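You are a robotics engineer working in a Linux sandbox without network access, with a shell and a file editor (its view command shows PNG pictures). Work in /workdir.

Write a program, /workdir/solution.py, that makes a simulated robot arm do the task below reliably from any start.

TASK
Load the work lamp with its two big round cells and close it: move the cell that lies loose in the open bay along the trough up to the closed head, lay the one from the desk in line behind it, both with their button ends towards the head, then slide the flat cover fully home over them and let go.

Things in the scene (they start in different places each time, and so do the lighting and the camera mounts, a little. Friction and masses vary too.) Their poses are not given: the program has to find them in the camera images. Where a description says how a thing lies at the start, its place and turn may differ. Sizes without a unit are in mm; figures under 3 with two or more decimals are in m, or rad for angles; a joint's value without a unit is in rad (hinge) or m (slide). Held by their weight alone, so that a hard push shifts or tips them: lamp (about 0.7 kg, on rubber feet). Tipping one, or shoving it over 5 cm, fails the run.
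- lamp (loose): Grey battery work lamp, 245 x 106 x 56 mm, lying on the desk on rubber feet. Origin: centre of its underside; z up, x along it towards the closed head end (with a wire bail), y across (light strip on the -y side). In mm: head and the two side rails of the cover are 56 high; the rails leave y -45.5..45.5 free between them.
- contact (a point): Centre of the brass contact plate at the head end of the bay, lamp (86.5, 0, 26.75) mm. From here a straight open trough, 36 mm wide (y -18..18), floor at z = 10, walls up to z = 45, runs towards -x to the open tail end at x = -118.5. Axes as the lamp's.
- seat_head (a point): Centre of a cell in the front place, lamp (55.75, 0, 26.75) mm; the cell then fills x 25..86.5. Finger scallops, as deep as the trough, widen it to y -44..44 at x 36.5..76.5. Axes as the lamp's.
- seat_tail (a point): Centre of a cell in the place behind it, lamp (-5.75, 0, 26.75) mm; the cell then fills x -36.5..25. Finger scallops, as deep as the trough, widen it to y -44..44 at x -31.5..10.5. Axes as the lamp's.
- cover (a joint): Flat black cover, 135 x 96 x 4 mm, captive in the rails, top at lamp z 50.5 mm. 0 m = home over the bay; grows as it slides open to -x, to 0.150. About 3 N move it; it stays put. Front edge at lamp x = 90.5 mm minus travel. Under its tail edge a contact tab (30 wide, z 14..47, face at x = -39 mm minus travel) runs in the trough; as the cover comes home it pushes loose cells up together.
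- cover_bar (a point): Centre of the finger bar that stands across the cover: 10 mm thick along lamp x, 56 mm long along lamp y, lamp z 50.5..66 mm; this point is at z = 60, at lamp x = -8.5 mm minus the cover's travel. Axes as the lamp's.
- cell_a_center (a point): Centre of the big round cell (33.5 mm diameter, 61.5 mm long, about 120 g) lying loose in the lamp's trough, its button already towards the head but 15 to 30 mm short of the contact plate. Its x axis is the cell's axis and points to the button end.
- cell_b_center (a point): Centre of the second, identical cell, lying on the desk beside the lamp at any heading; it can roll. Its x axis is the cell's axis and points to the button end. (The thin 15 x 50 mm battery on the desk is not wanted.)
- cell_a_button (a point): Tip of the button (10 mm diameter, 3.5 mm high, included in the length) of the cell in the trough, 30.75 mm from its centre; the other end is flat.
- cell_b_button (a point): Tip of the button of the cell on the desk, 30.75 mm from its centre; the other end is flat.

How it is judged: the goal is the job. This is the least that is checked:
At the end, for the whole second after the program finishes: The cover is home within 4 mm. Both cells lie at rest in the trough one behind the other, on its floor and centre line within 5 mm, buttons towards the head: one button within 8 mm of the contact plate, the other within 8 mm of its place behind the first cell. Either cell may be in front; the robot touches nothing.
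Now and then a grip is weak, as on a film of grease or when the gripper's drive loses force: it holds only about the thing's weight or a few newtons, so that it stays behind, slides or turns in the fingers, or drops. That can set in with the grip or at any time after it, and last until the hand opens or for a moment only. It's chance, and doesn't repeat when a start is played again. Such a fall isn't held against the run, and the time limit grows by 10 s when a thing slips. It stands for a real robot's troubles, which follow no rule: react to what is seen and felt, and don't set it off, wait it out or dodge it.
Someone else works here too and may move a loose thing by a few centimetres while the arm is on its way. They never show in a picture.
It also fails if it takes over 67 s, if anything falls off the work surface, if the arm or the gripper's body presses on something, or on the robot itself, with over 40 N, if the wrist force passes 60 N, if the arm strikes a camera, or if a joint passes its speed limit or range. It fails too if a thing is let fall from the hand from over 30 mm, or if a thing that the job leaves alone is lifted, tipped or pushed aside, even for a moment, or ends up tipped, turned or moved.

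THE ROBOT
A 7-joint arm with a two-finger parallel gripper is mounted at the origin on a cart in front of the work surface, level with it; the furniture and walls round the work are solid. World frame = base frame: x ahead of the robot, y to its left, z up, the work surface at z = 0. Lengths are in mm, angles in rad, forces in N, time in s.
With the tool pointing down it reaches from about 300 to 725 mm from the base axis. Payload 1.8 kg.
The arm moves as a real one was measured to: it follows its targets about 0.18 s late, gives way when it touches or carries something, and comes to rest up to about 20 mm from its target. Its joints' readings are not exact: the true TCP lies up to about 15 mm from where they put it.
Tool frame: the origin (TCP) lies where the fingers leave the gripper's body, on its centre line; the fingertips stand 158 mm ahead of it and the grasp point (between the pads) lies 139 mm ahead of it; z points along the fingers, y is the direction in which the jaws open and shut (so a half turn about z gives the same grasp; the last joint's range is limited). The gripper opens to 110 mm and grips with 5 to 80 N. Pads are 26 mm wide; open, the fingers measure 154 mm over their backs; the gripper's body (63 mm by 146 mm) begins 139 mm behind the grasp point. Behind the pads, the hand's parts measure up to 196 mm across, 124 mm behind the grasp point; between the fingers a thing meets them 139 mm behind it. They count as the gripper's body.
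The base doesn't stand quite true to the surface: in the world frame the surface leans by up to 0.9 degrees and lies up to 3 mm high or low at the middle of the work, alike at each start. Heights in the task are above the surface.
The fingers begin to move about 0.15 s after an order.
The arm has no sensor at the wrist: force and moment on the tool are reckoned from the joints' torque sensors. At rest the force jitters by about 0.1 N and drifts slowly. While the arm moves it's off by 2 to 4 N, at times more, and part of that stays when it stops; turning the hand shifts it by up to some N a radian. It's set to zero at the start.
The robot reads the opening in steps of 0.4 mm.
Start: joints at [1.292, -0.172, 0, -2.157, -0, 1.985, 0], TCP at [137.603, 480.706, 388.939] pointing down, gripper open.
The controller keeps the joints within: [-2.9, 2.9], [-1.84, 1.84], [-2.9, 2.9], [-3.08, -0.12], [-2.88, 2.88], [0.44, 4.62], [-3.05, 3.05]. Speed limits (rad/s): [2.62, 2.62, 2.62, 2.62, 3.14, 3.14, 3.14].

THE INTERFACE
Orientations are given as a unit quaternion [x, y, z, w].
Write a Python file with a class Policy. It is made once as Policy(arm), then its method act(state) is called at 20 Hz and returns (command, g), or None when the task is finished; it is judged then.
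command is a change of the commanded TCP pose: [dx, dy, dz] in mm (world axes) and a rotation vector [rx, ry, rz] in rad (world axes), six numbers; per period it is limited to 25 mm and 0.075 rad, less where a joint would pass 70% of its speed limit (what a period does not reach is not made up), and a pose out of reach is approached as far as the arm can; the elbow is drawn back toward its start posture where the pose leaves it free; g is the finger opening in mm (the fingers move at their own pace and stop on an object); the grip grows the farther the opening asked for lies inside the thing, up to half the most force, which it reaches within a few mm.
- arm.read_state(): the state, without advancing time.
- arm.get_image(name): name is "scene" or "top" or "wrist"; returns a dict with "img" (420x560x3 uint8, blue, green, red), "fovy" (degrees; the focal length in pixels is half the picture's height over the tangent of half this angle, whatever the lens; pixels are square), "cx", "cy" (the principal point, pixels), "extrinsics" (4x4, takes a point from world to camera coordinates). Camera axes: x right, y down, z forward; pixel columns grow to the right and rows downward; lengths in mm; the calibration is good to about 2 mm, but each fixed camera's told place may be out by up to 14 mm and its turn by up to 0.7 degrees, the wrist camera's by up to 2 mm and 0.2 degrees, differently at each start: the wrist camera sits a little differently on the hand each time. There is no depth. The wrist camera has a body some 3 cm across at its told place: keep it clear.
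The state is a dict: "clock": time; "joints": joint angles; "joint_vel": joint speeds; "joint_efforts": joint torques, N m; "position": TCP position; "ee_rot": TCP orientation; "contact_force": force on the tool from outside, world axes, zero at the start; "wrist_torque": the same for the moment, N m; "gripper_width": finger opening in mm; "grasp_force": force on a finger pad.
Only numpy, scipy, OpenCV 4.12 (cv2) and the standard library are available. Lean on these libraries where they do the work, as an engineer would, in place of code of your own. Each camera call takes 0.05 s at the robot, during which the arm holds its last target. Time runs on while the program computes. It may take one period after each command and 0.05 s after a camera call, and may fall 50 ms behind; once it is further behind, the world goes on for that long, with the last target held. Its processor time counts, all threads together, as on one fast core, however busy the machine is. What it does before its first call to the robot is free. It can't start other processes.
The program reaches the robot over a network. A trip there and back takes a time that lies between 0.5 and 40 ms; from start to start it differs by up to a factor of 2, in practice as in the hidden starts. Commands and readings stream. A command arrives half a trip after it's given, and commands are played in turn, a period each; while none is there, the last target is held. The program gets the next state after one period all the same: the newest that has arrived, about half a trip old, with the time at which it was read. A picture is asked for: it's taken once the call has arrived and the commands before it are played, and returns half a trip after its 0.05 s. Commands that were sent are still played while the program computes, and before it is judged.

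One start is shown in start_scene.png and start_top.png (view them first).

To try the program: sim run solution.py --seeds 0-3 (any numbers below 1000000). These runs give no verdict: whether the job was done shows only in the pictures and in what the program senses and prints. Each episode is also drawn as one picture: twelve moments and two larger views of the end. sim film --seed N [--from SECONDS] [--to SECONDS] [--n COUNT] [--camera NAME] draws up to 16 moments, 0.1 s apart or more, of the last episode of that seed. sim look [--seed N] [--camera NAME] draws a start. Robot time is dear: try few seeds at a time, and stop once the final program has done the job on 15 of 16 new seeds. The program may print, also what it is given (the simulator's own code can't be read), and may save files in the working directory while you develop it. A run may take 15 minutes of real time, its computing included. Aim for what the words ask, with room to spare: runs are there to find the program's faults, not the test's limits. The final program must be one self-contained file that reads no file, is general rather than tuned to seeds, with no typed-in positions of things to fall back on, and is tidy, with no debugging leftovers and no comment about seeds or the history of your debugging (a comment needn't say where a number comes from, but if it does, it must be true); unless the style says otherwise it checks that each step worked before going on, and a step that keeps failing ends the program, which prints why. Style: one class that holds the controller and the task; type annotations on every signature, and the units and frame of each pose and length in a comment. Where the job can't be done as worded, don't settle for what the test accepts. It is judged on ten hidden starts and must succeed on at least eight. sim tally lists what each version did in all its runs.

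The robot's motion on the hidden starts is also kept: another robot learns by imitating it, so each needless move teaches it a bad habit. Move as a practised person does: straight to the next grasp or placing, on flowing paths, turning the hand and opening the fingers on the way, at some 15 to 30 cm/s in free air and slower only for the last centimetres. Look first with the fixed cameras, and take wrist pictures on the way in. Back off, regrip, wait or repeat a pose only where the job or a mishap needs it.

View /workdir/start_scene.png

View /workdir/start_top.png

```bash
cd /workdir; ls -la; sim --help; sim run --help; sim look --help; sim film --help; nproc; python3 -V
```

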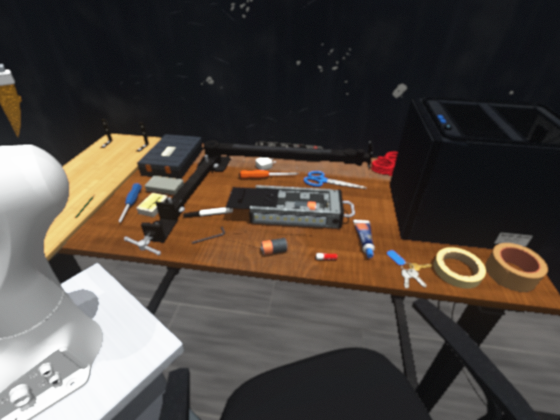

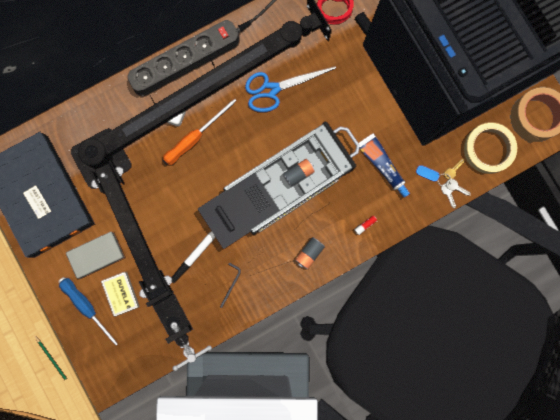

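```text
total 676
drwxr-xr-x  3 agent agent   4096 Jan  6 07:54 .
drwxr-xr-x 23 root  root    4096 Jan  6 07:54 ..
drwxr-xr-x  2 agent agent   4096 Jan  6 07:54 pics
-rw-r--r--  1 agent agent 299147 Jan  1  1970 start_scene.png
-rw-r--r--  1 agent agent 373883 Jan  1  1970 start_top.png
usage: sim [-h] {run,look,film,tally} ...

positional arguments:
  {run,look,film,tally}

options:
  -h, --help            show this help message and exit
usage: sim run [-h] [--seeds SEEDS] [--film] program

positional arguments:
  program

options:
  -h, --help     show this help message and exit
  --seeds SEEDS
  --film
usage: sim look [-h] [--seed SEED] [--camera CAMERA]

options:
  -h, --help       show this help message and exit
  --seed SEED
  --camera CAMERA
usage: sim film [-h] [--seed SEED] [--from START] [--to STOP] [--n N]
                [--camera CAMERA]

options:
  -h, --help       show this help message and exit
  --seed SEED
  --from START
  --to STOP
  --n N
  --camera CAMERA
4
Python 3.13.15
```

```bash
cd /workdir; for s in 0 1 2 3; do sim look --seed $s --camera top; done; sim look --seed 0 --camera wrist; sim look --seed 0; ls pics; python3 -c "import cv2,scipy,numpy;print(cv2.__version__,scipy.__version__,numpy.__version__)"; pip list 2>/dev/null
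```

```text
picture: /workdir/pics/look_1.png
picture: /workdir/pics/look_2.png
picture: /workdir/pics/look_3.png
picture: /workdir/pics/look_4.png
picture: /workdir/pics/look_5.png
picture: /workdir/pics/look_6.png
look_1.png
look_2.png
look_3.png
look_4.png
look_5.png
look_6.png
4.12.0 1.16.1 2.3.5
```

```bash
cd /workdir; cat > grab.py <<'E'
import numpy as np, cv2, pickle, time, os
class Policy:
    def __init__(self, arm):
        self.arm=arm
    def act(self, s):
        d={'state':s}
        for n in ('top','scene','wrist'):
            d[n]=self.arm.get_image(n)
        print(s)
        for n in ('top','scene','wrist'):
            print(n,{k:v for k,v in d[n].items() if k!='img'})
        os.makedirs('data',exist_ok=True)
        k=len(os.listdir('data'))
        pickle.dump(d,open('data/start_%d_%d.pkl'%(k,int(time.time()*1000)%100000),'wb'))
        return None
E
sim run grab.py --seeds 0-0; ls data; python3 -c "
import cv2,numpy as np
a=[cv2.imread('pics/look_%d.png'%i) for i in range(1,7)]
print([x.shape for x in a])
cv2.imwrite('m.png',np.vstack([np.hstack(a[:3]),np.hstack(a[3:])]))"
```

View /workdir/m.png

```text
seed 0: ran (1.57 s)
  peaks (forces smoothed over 0.04 s; joint_speed as a share of its limit): {'wrist_N': 0.05, 'joint_speed': 0.0}
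  printed:
    {'clock': 0.0, 'joints': array([ 1.29199753e+00, -1.62430863e-01,  3.91765607e-06, -2.15646829e+00,
            2.10643177e-07,  1.98545040e+00,  4.90872525e-06]), 'joint_vel': array([-0.00176662, -0.00105933, -0.00167447, -0.00022205,  0.00071365,
            0.00321129,  0.00022826]), 'joint_efforts': array([ -0.41014014, -28.50844823,  -0.64056744,  25.93056762,
             0.72668257,   2.84094835,  -0.03098035]), 'position': array([137.78388436, 481.34120002, 384.43840034]), 'ee_rot': array([ 0.79849189,  0.60199025, -0.00342821,  0.00258486]), 'contact_force': array([0., 0., 0.]), 'wrist_torque': array([-0.00440378, -0.00284853, -0.00662398]), 'grasp_force': 0.0, 'gripper_width': 110.376}
    top {'fovy': 34.40236273961668, 'cx': 278.20207242051146, 'cy': 202.33304657274033, 'extrinsics': array([[-3.00185834e-03, -9.99993018e-01,  2.22529013e-03,
            -4.94609564e+01],
           [-9.95713763e-01,  2.78329080e-03, -9.24465046e-02,
             5.67682352e+02],
           [ 9.24396656e-02, -2.49326332e-03, -9.95715166e-01,
             1.33003240e+03],
           [ 0.00000000e+00,  0.00000000e+00,  0.00000000e+00,
             1.00000000e+00]])}
    scene {'fovy': 66.98977440109901, 'cx': 282.9437831441399, 'cy': 204.85860075879074, 'extrinsics': array([[ 6.23090164e-01, -7.81035921e-01, -4.17317296e-02,
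            -3.96174953e+02],
           [-4.97016339e-01, -3.54180156e-01, -7.92168653e-01,
             2.88808808e+02],
           [ 6.03931623e-01,  5.14333848e-01, -6.08873786e-01,
             5.96696785e+02],
           [ 0.00000000e+00,  0.00000000e+00,  0.00000000e+00,
             1.00000000e+00]])}
    wrist {'fovy': 68.59351060558045, 'cx': 281.1094091184102, 'cy': 209.45826032578978, 'extrinsics': array([[ 9.61549519e-01, -2.74630443e-01,  8.00932121e-04,
            -5.13588131e+00],
           [-2.67342029e-01, -9.35355533e-01,  2.31599367e-01,
             4.55263303e+02],
           [-6.28550803e-02, -2.22908382e-01, -9.72810923e-01,
             5.66445718e+02],
           [ 0.00000000e+00,  0.00000000e+00,  0.00000000e+00,
             1.00000000e+00]])}
1 run
start_0_13195.pkl
[(420, 560, 3), (420, 560, 3), (420, 560, 3), (420, 560, 3), (420, 560, 3), (420, 560, 3)]
```

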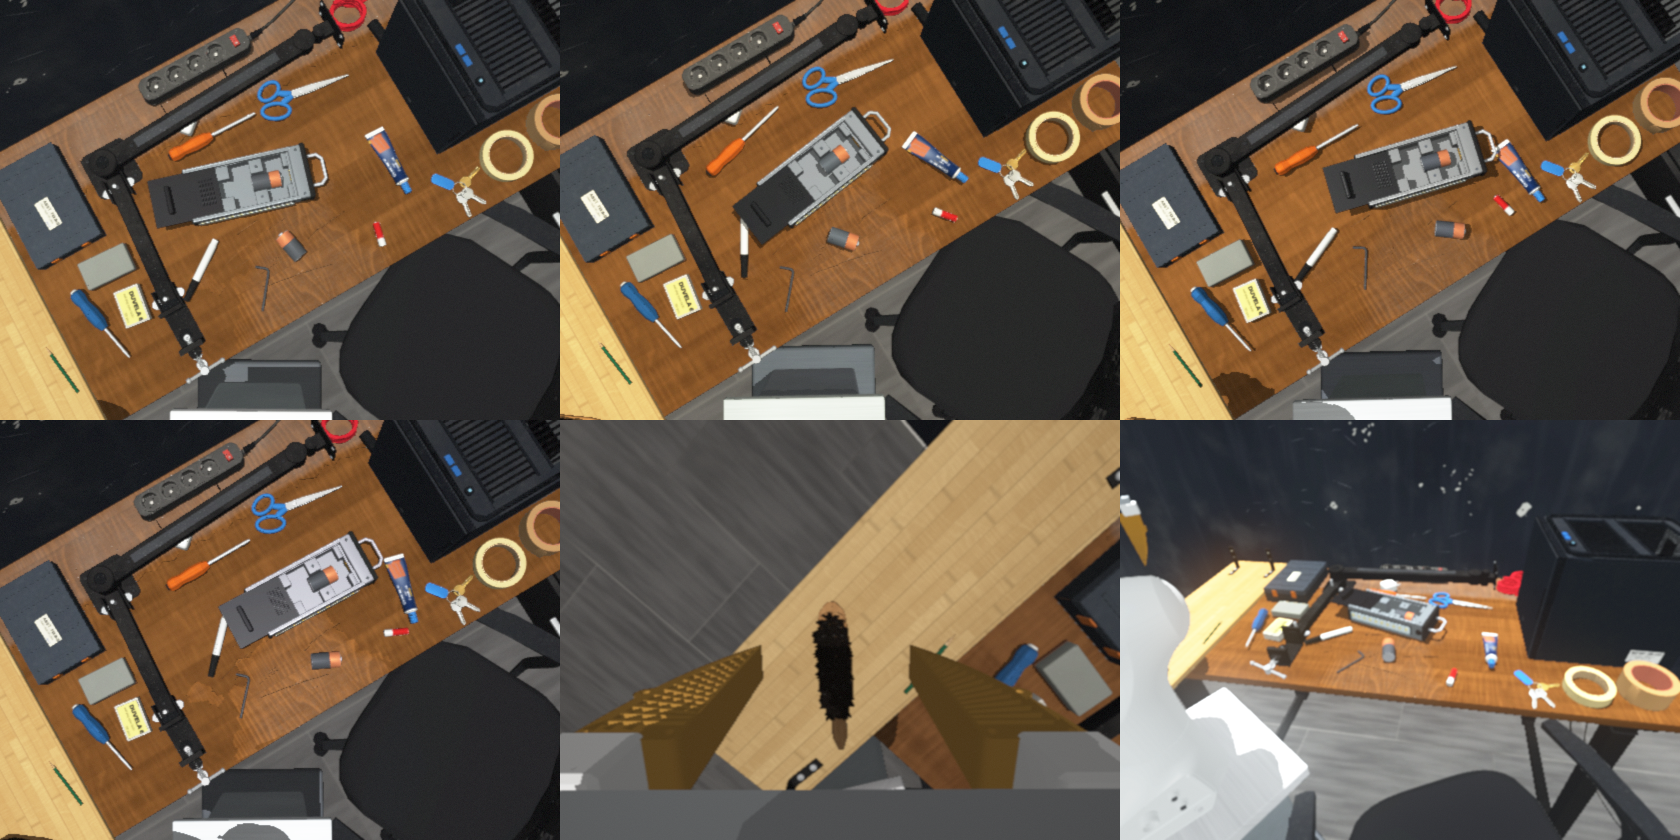

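```bash
cd /workdir; sed -i '/print/d' grab.py; python3 - <<'E'
s=open('/workdir/grab.py').read()
s=s.replace("        for n in ('top','scene','wrist'):\n        os","        os")
s=s.replace("        return None","        print(k)\n        return None")
open('/workdir/grab.py','w').write(s)
E
sim run grab.py --seeds 1-11 | grep -v peaks| paste - - -; ls data
python3 -c "
import cv2,numpy as np,pickle,glob
f=sorted(glob.glob('data/start*'))
a=[cv2.resize(pickle.load(open(x,'rb'))['top']['img'][80:300,130:410],None,fx=1.7,fy=1.7,interpolation=cv2.INTER_CUBIC) for x in f]
cv2.imwrite('m.png',np.vstack([np.hstack(a[i:i+4]) for i in (0,4,8)]))
d=pickle.load(open(f[0],'rb'))
cv2.imwrite('z.png',np.vstack([cv2.resize(d['top']['img'][110:280,130:410],None,fx=5,fy=5,interpolation=cv2.INTER_CUBIC),cv2.resize(d['scene']['img'][130:270,130:410],None,fx=5,fy=5,interpolation=cv2.INTER_CUBIC)]))
"
```

View /workdir/m.png

View /workdir/z.png

```text
seed 1: ran (1.55 s)	  printed:	    1
seed 2: ran (1.52 s)	  printed:	    4
seed 3: ran (1.57 s)	  printed:	    2
seed 4: ran (1.52 s)	  printed:	    3
seed 5: ran (1.57 s)	  printed:	    5
seed 6: ran (1.53 s)	  printed:	    6
seed 7: ran (1.57 s)	  printed:	    8
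seed 8: ran (1.53 s)	  printed:	    7
seed 9: ran (1.52 s)	  printed:	    10
seed 10: ran (1.55 s)	  printed:	    9
seed 11: ran (1.57 s)	  printed:	    11
11 run		
start_0_13195.pkl
start_10_46236.pkl
start_11_48210.pkl
start_1_35754.pkl
start_2_35790.pkl
start_3_37216.pkl
start_4_37281.pkl
start_5_41422.pkl
start_6_41724.pkl
start_7_42945.pkl
start_8_43510.pkl
start_9_46150.pkl
```

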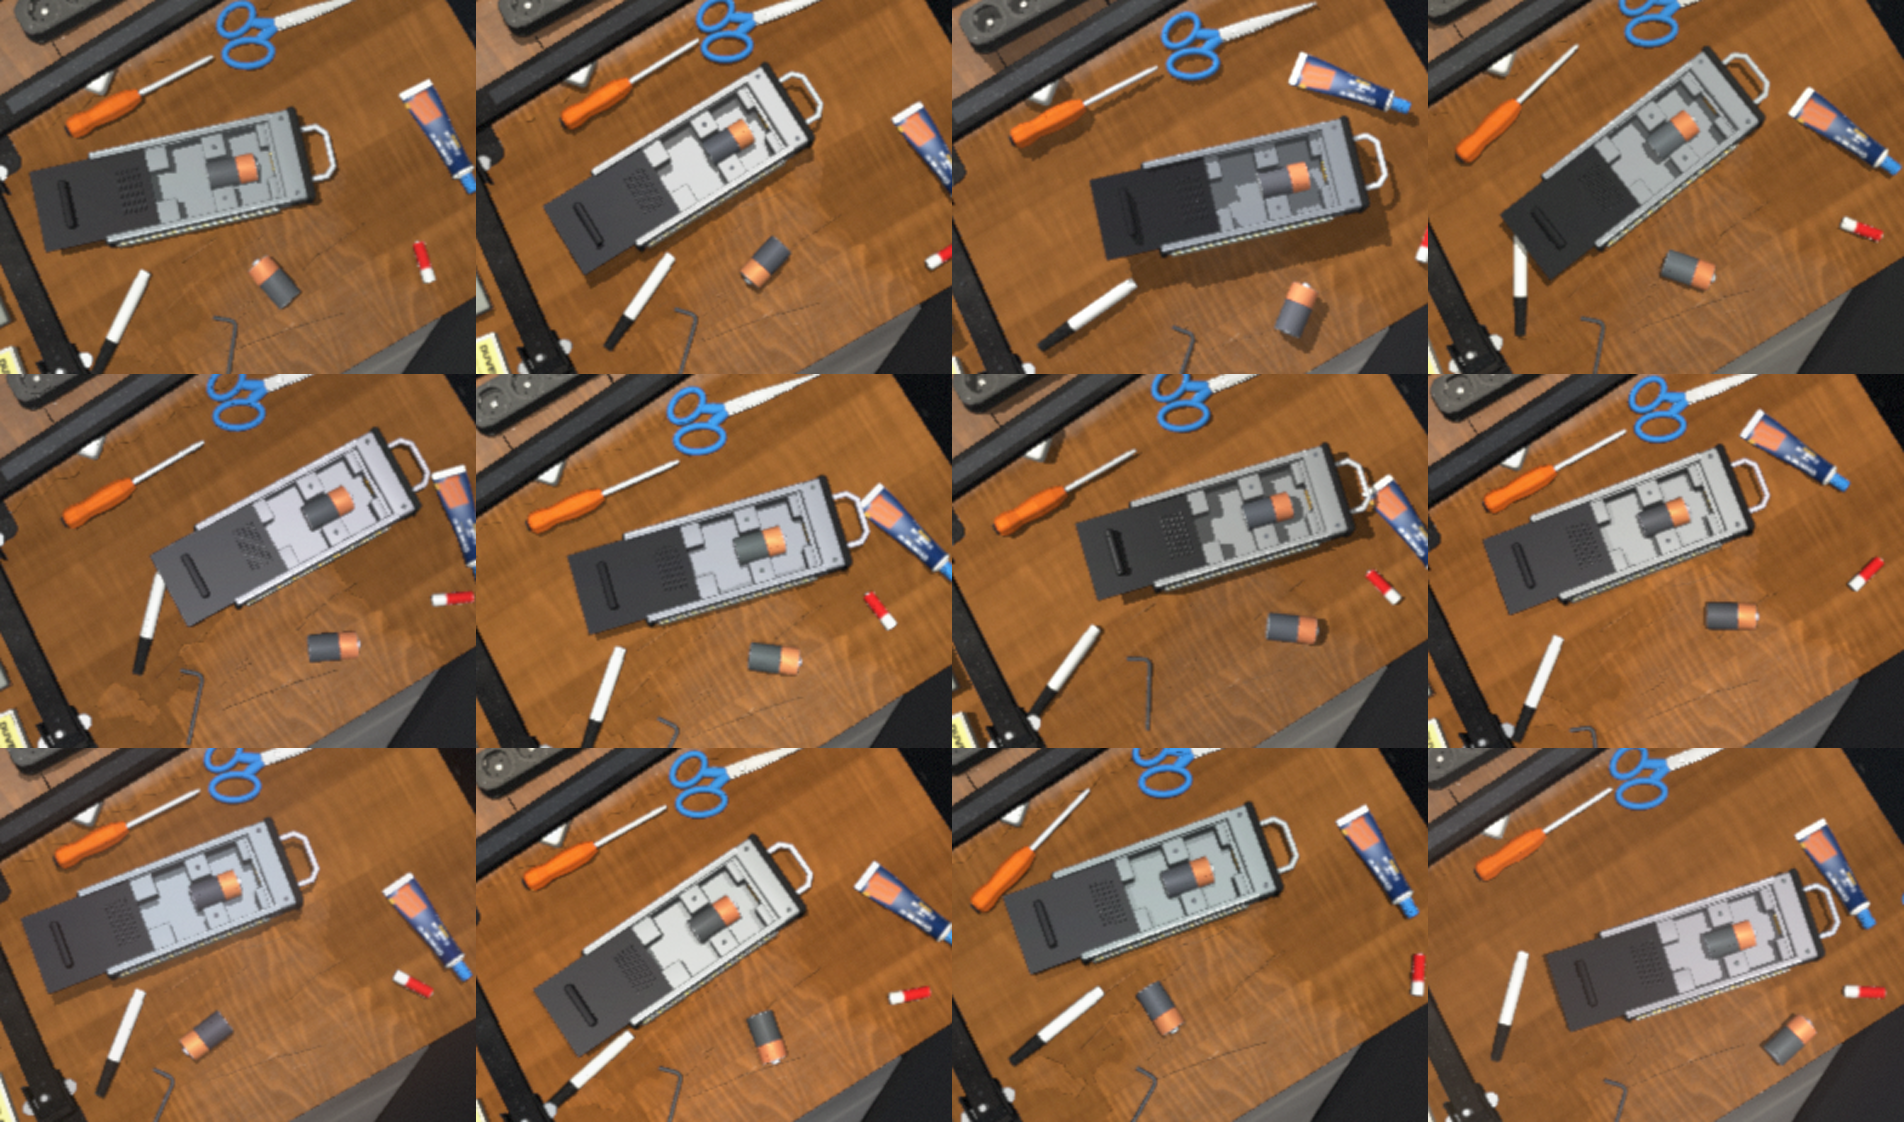

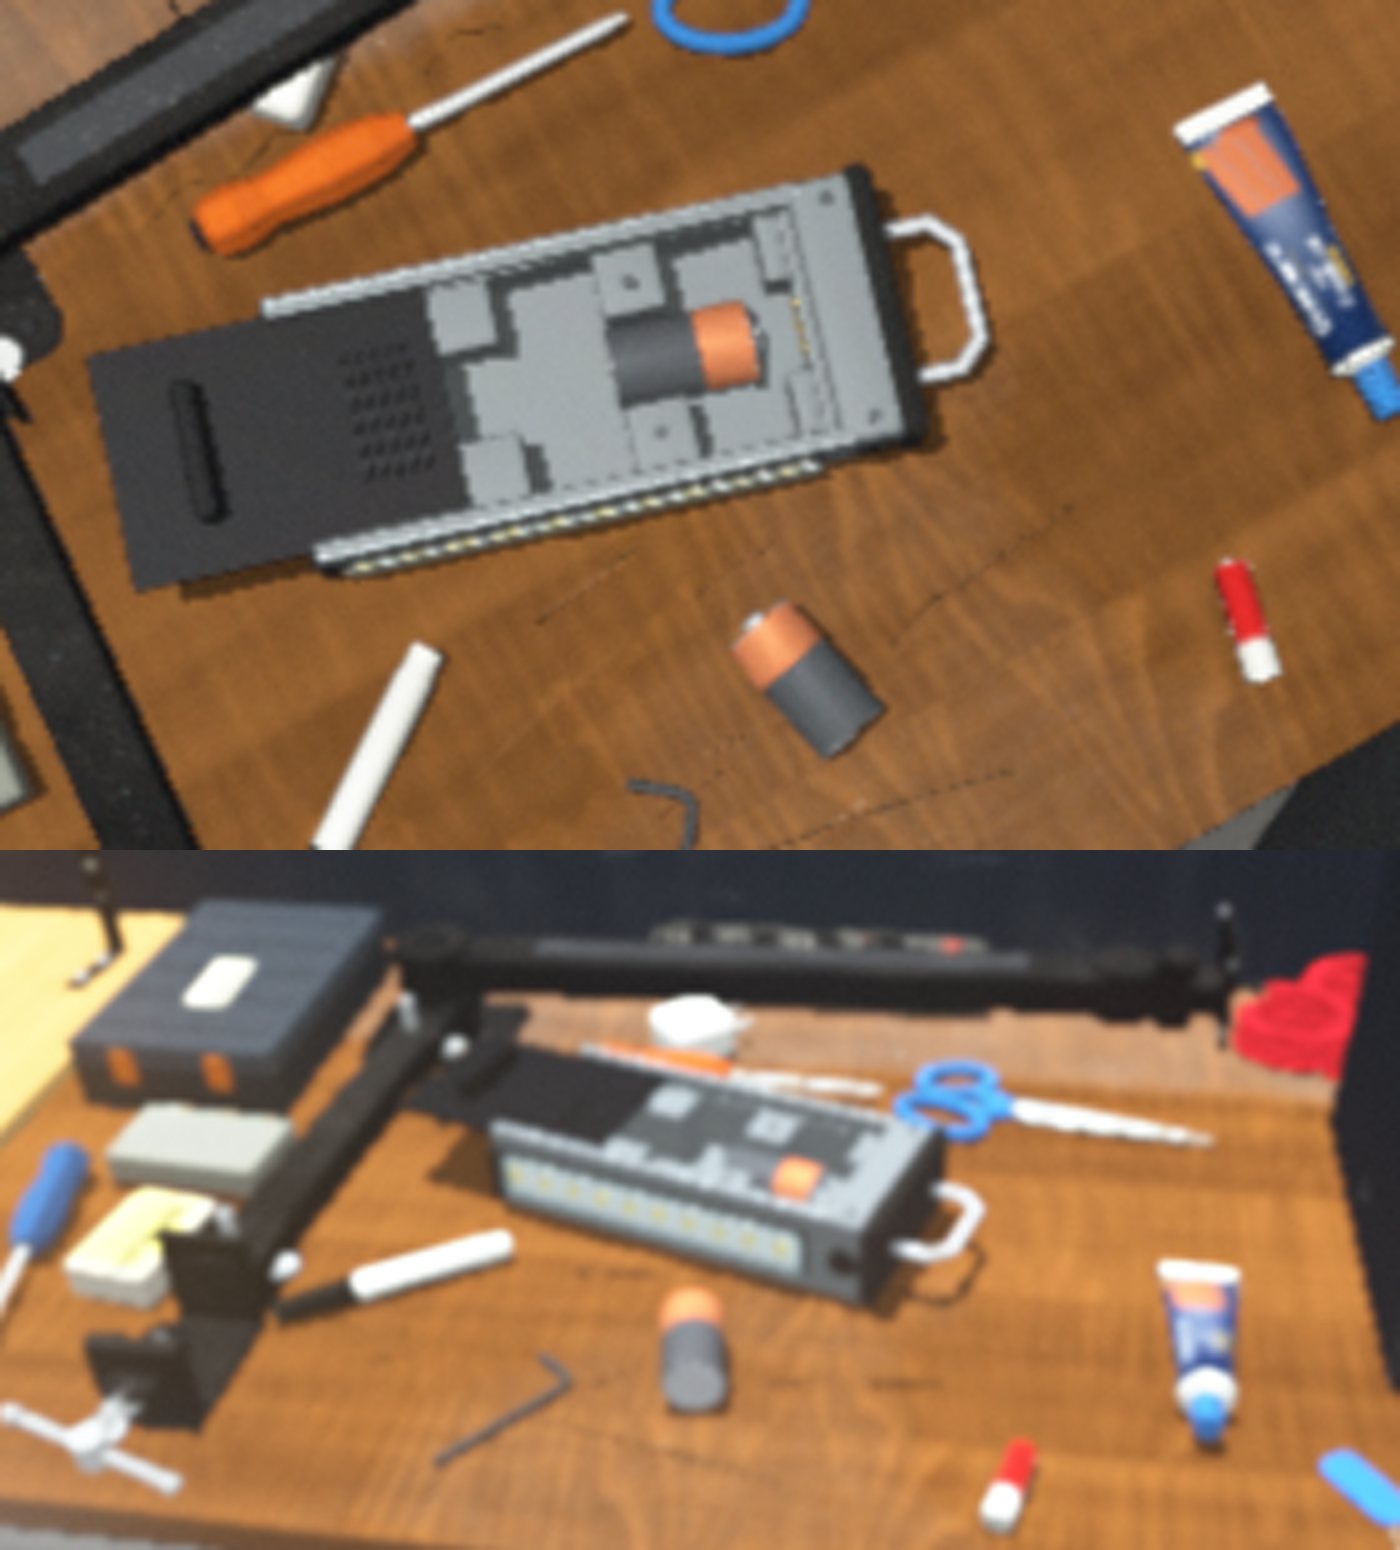

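```bash
cd /workdir; cat > u.py <<'E'
import cv2,numpy as np,pickle,glob
from scipy.spatial.transform import Rotation as R
np.set_printoptions(precision=3,suppress=True,linewidth=170)
def K(c):
    f=210/np.tan(np.radians(c['fovy'])/2); return np.array([[f,0,c['cx']],[0,f,c['cy']],[0,0,1]])
def tri(a,pa,b,pb):
    X=cv2.triangulatePoints(K(a)@a['extrinsics'][:3],K(b)@b['extrinsics'][:3],np.float64(pa).reshape(2,1),np.float64(pb).reshape(2,1));return (X[:3]/X[3]).ravel()
def onz(c,p,z):
    T=np.linalg.inv(c['extrinsics']);d=T[:3,:3]@np.linalg.inv(K(c))@[p[0],p[1],1];return T[:3,3]+d*(z-T[2,3])/d[2]
def starts():
    return [pickle.load(open(x,'rb')) for x in sorted(glob.glob('data/start*'))]
E
python3 -c "
from u import *
S=starts();d=S[0]
t,s=d['top'],d['scene']
print('joint',tri(t,(104,157),s,(217,149)))
print('boom end',tri(t,(303,42),s,(355,153)))
print('clamp',tri(t,(172,300),s,(172,207)))
print('pc corner',tri(t,(445,150),s,(440,140)))
print('lamp corner',tri(t,(314,197),s,(305,203)))
for d in S:
    st=d['state'];T=np.eye(4);T[:3,:3]=R.from_quat(st['ee_rot']).as_matrix();T[:3,3]=st['position']
    M=np.linalg.inv(T)@np.linalg.inv(d['wrist']['extrinsics']);w=d['wrist']
    print(M[:3,3],R.from_matrix(M[:3,:3]).as_euler('zyx',degrees=True),w['fovy'],w['cx'],w['cy'],st['position'],np.linalg.inv(d['top']['extrinsics'])[:3,3])
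a=[d['wrist']['img'][180:420] for d in S]
cv2.imwrite('m.png',np.vstack([np.hstack(a[i:i+3]) for i in (0,3,6,9)]))
cv2.imwrite('z.png',cv2.resize(S[0]['scene']['img'],None,fx=3,fy=3,interpolation=cv2.INTER_CUBIC))
"
```

View /workdir/m.png

View /workdir/z.png

```text
joint [651.192 288.413  71.909]
boom end [ 882.811 -101.904   69.07 ]
clamp [373.26  156.21   56.437]
pc corner [ 635.94  -338.996  277.73 ]
lamp corner [ 574.932 -121.438   63.65 ]
[ 72.875   4.44  -61.8  ] [ 89.965 -12.899  -0.054] 68.59351060558045 281.1094091184102 209.45826032578978 [137.784 481.341 384.438] [ 442.153  -47.725 1376.924]
[ 72.868   4.44  -61.798] [ 89.966 -12.9    -0.053] 68.59351060558045 281.1094091184102 209.45826032578978 [137.781 481.345 384.442] [ 415.725  -59.923 1394.3  ]
[ 72.875   4.432 -61.806] [ 89.966 -12.899  -0.054] 68.59351060558045 281.1094091184102 209.45826032578978 [137.784 481.341 384.434] [ 409.211  -61.264 1367.808]
[ 72.875   4.437 -61.802] [ 89.966 -12.899  -0.054] 68.59351060558045 281.1094091184102 209.45826032578978 [137.785 481.342 384.436] [ 431.871  -55.406 1366.251]
[ 72.874   4.439 -61.8  ] [ 89.965 -12.899  -0.054] 68.59351060558045 281.1094091184102 209.45826032578978 [137.784 481.342 384.437] [ 439.947  -66.654 1397.179]
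[ 72.874   4.437 -61.8  ] [ 89.966 -12.9    -0.054] 68.59351060558045 281.1094091184102 209.45826032578978 [137.784 481.343 384.438] [ 435.596  -58.368 1359.298]
[ 72.871   4.438 -61.802] [ 89.966 -12.9    -0.054] 68.59351060558045 281.1094091184102 209.45826032578978 [137.782 481.344 384.438] [ 425.733  -66.719 1404.167]
[ 72.874   4.439 -61.804] [ 89.966 -12.899  -0.054] 68.59351060558045 281.1094091184102 209.45826032578978 [137.783 481.34  384.436] [ 413.024  -59.6   1392.005]
[ 72.875   4.435 -61.799] [ 89.966 -12.9    -0.054] 68.59351060558045 281.1094091184102 209.45826032578978 [137.787 481.342 384.439] [ 417.367  -76.32  1398.577]
[ 72.872   4.432 -61.799] [ 89.965 -12.9    -0.054] 68.59351060558045 281.1094091184102 209.45826032578978 [137.787 481.343 384.44 ] [ 411.715  -56.964 1391.731]
[ 72.878   4.432 -61.804] [ 89.966 -12.899  -0.054] 68.59351060558045 281.1094091184102 209.45826032578978 [137.785 481.34  384.434] [ 431.162  -50.709 1365.049]
[ 72.873   4.439 -61.803] [ 89.966 -12.899  -0.054] 68.59351060558045 281.1094091184102 209.45826032578978 [137.784 481.343 384.436] [ 426.34   -68.089 1398.347]
```

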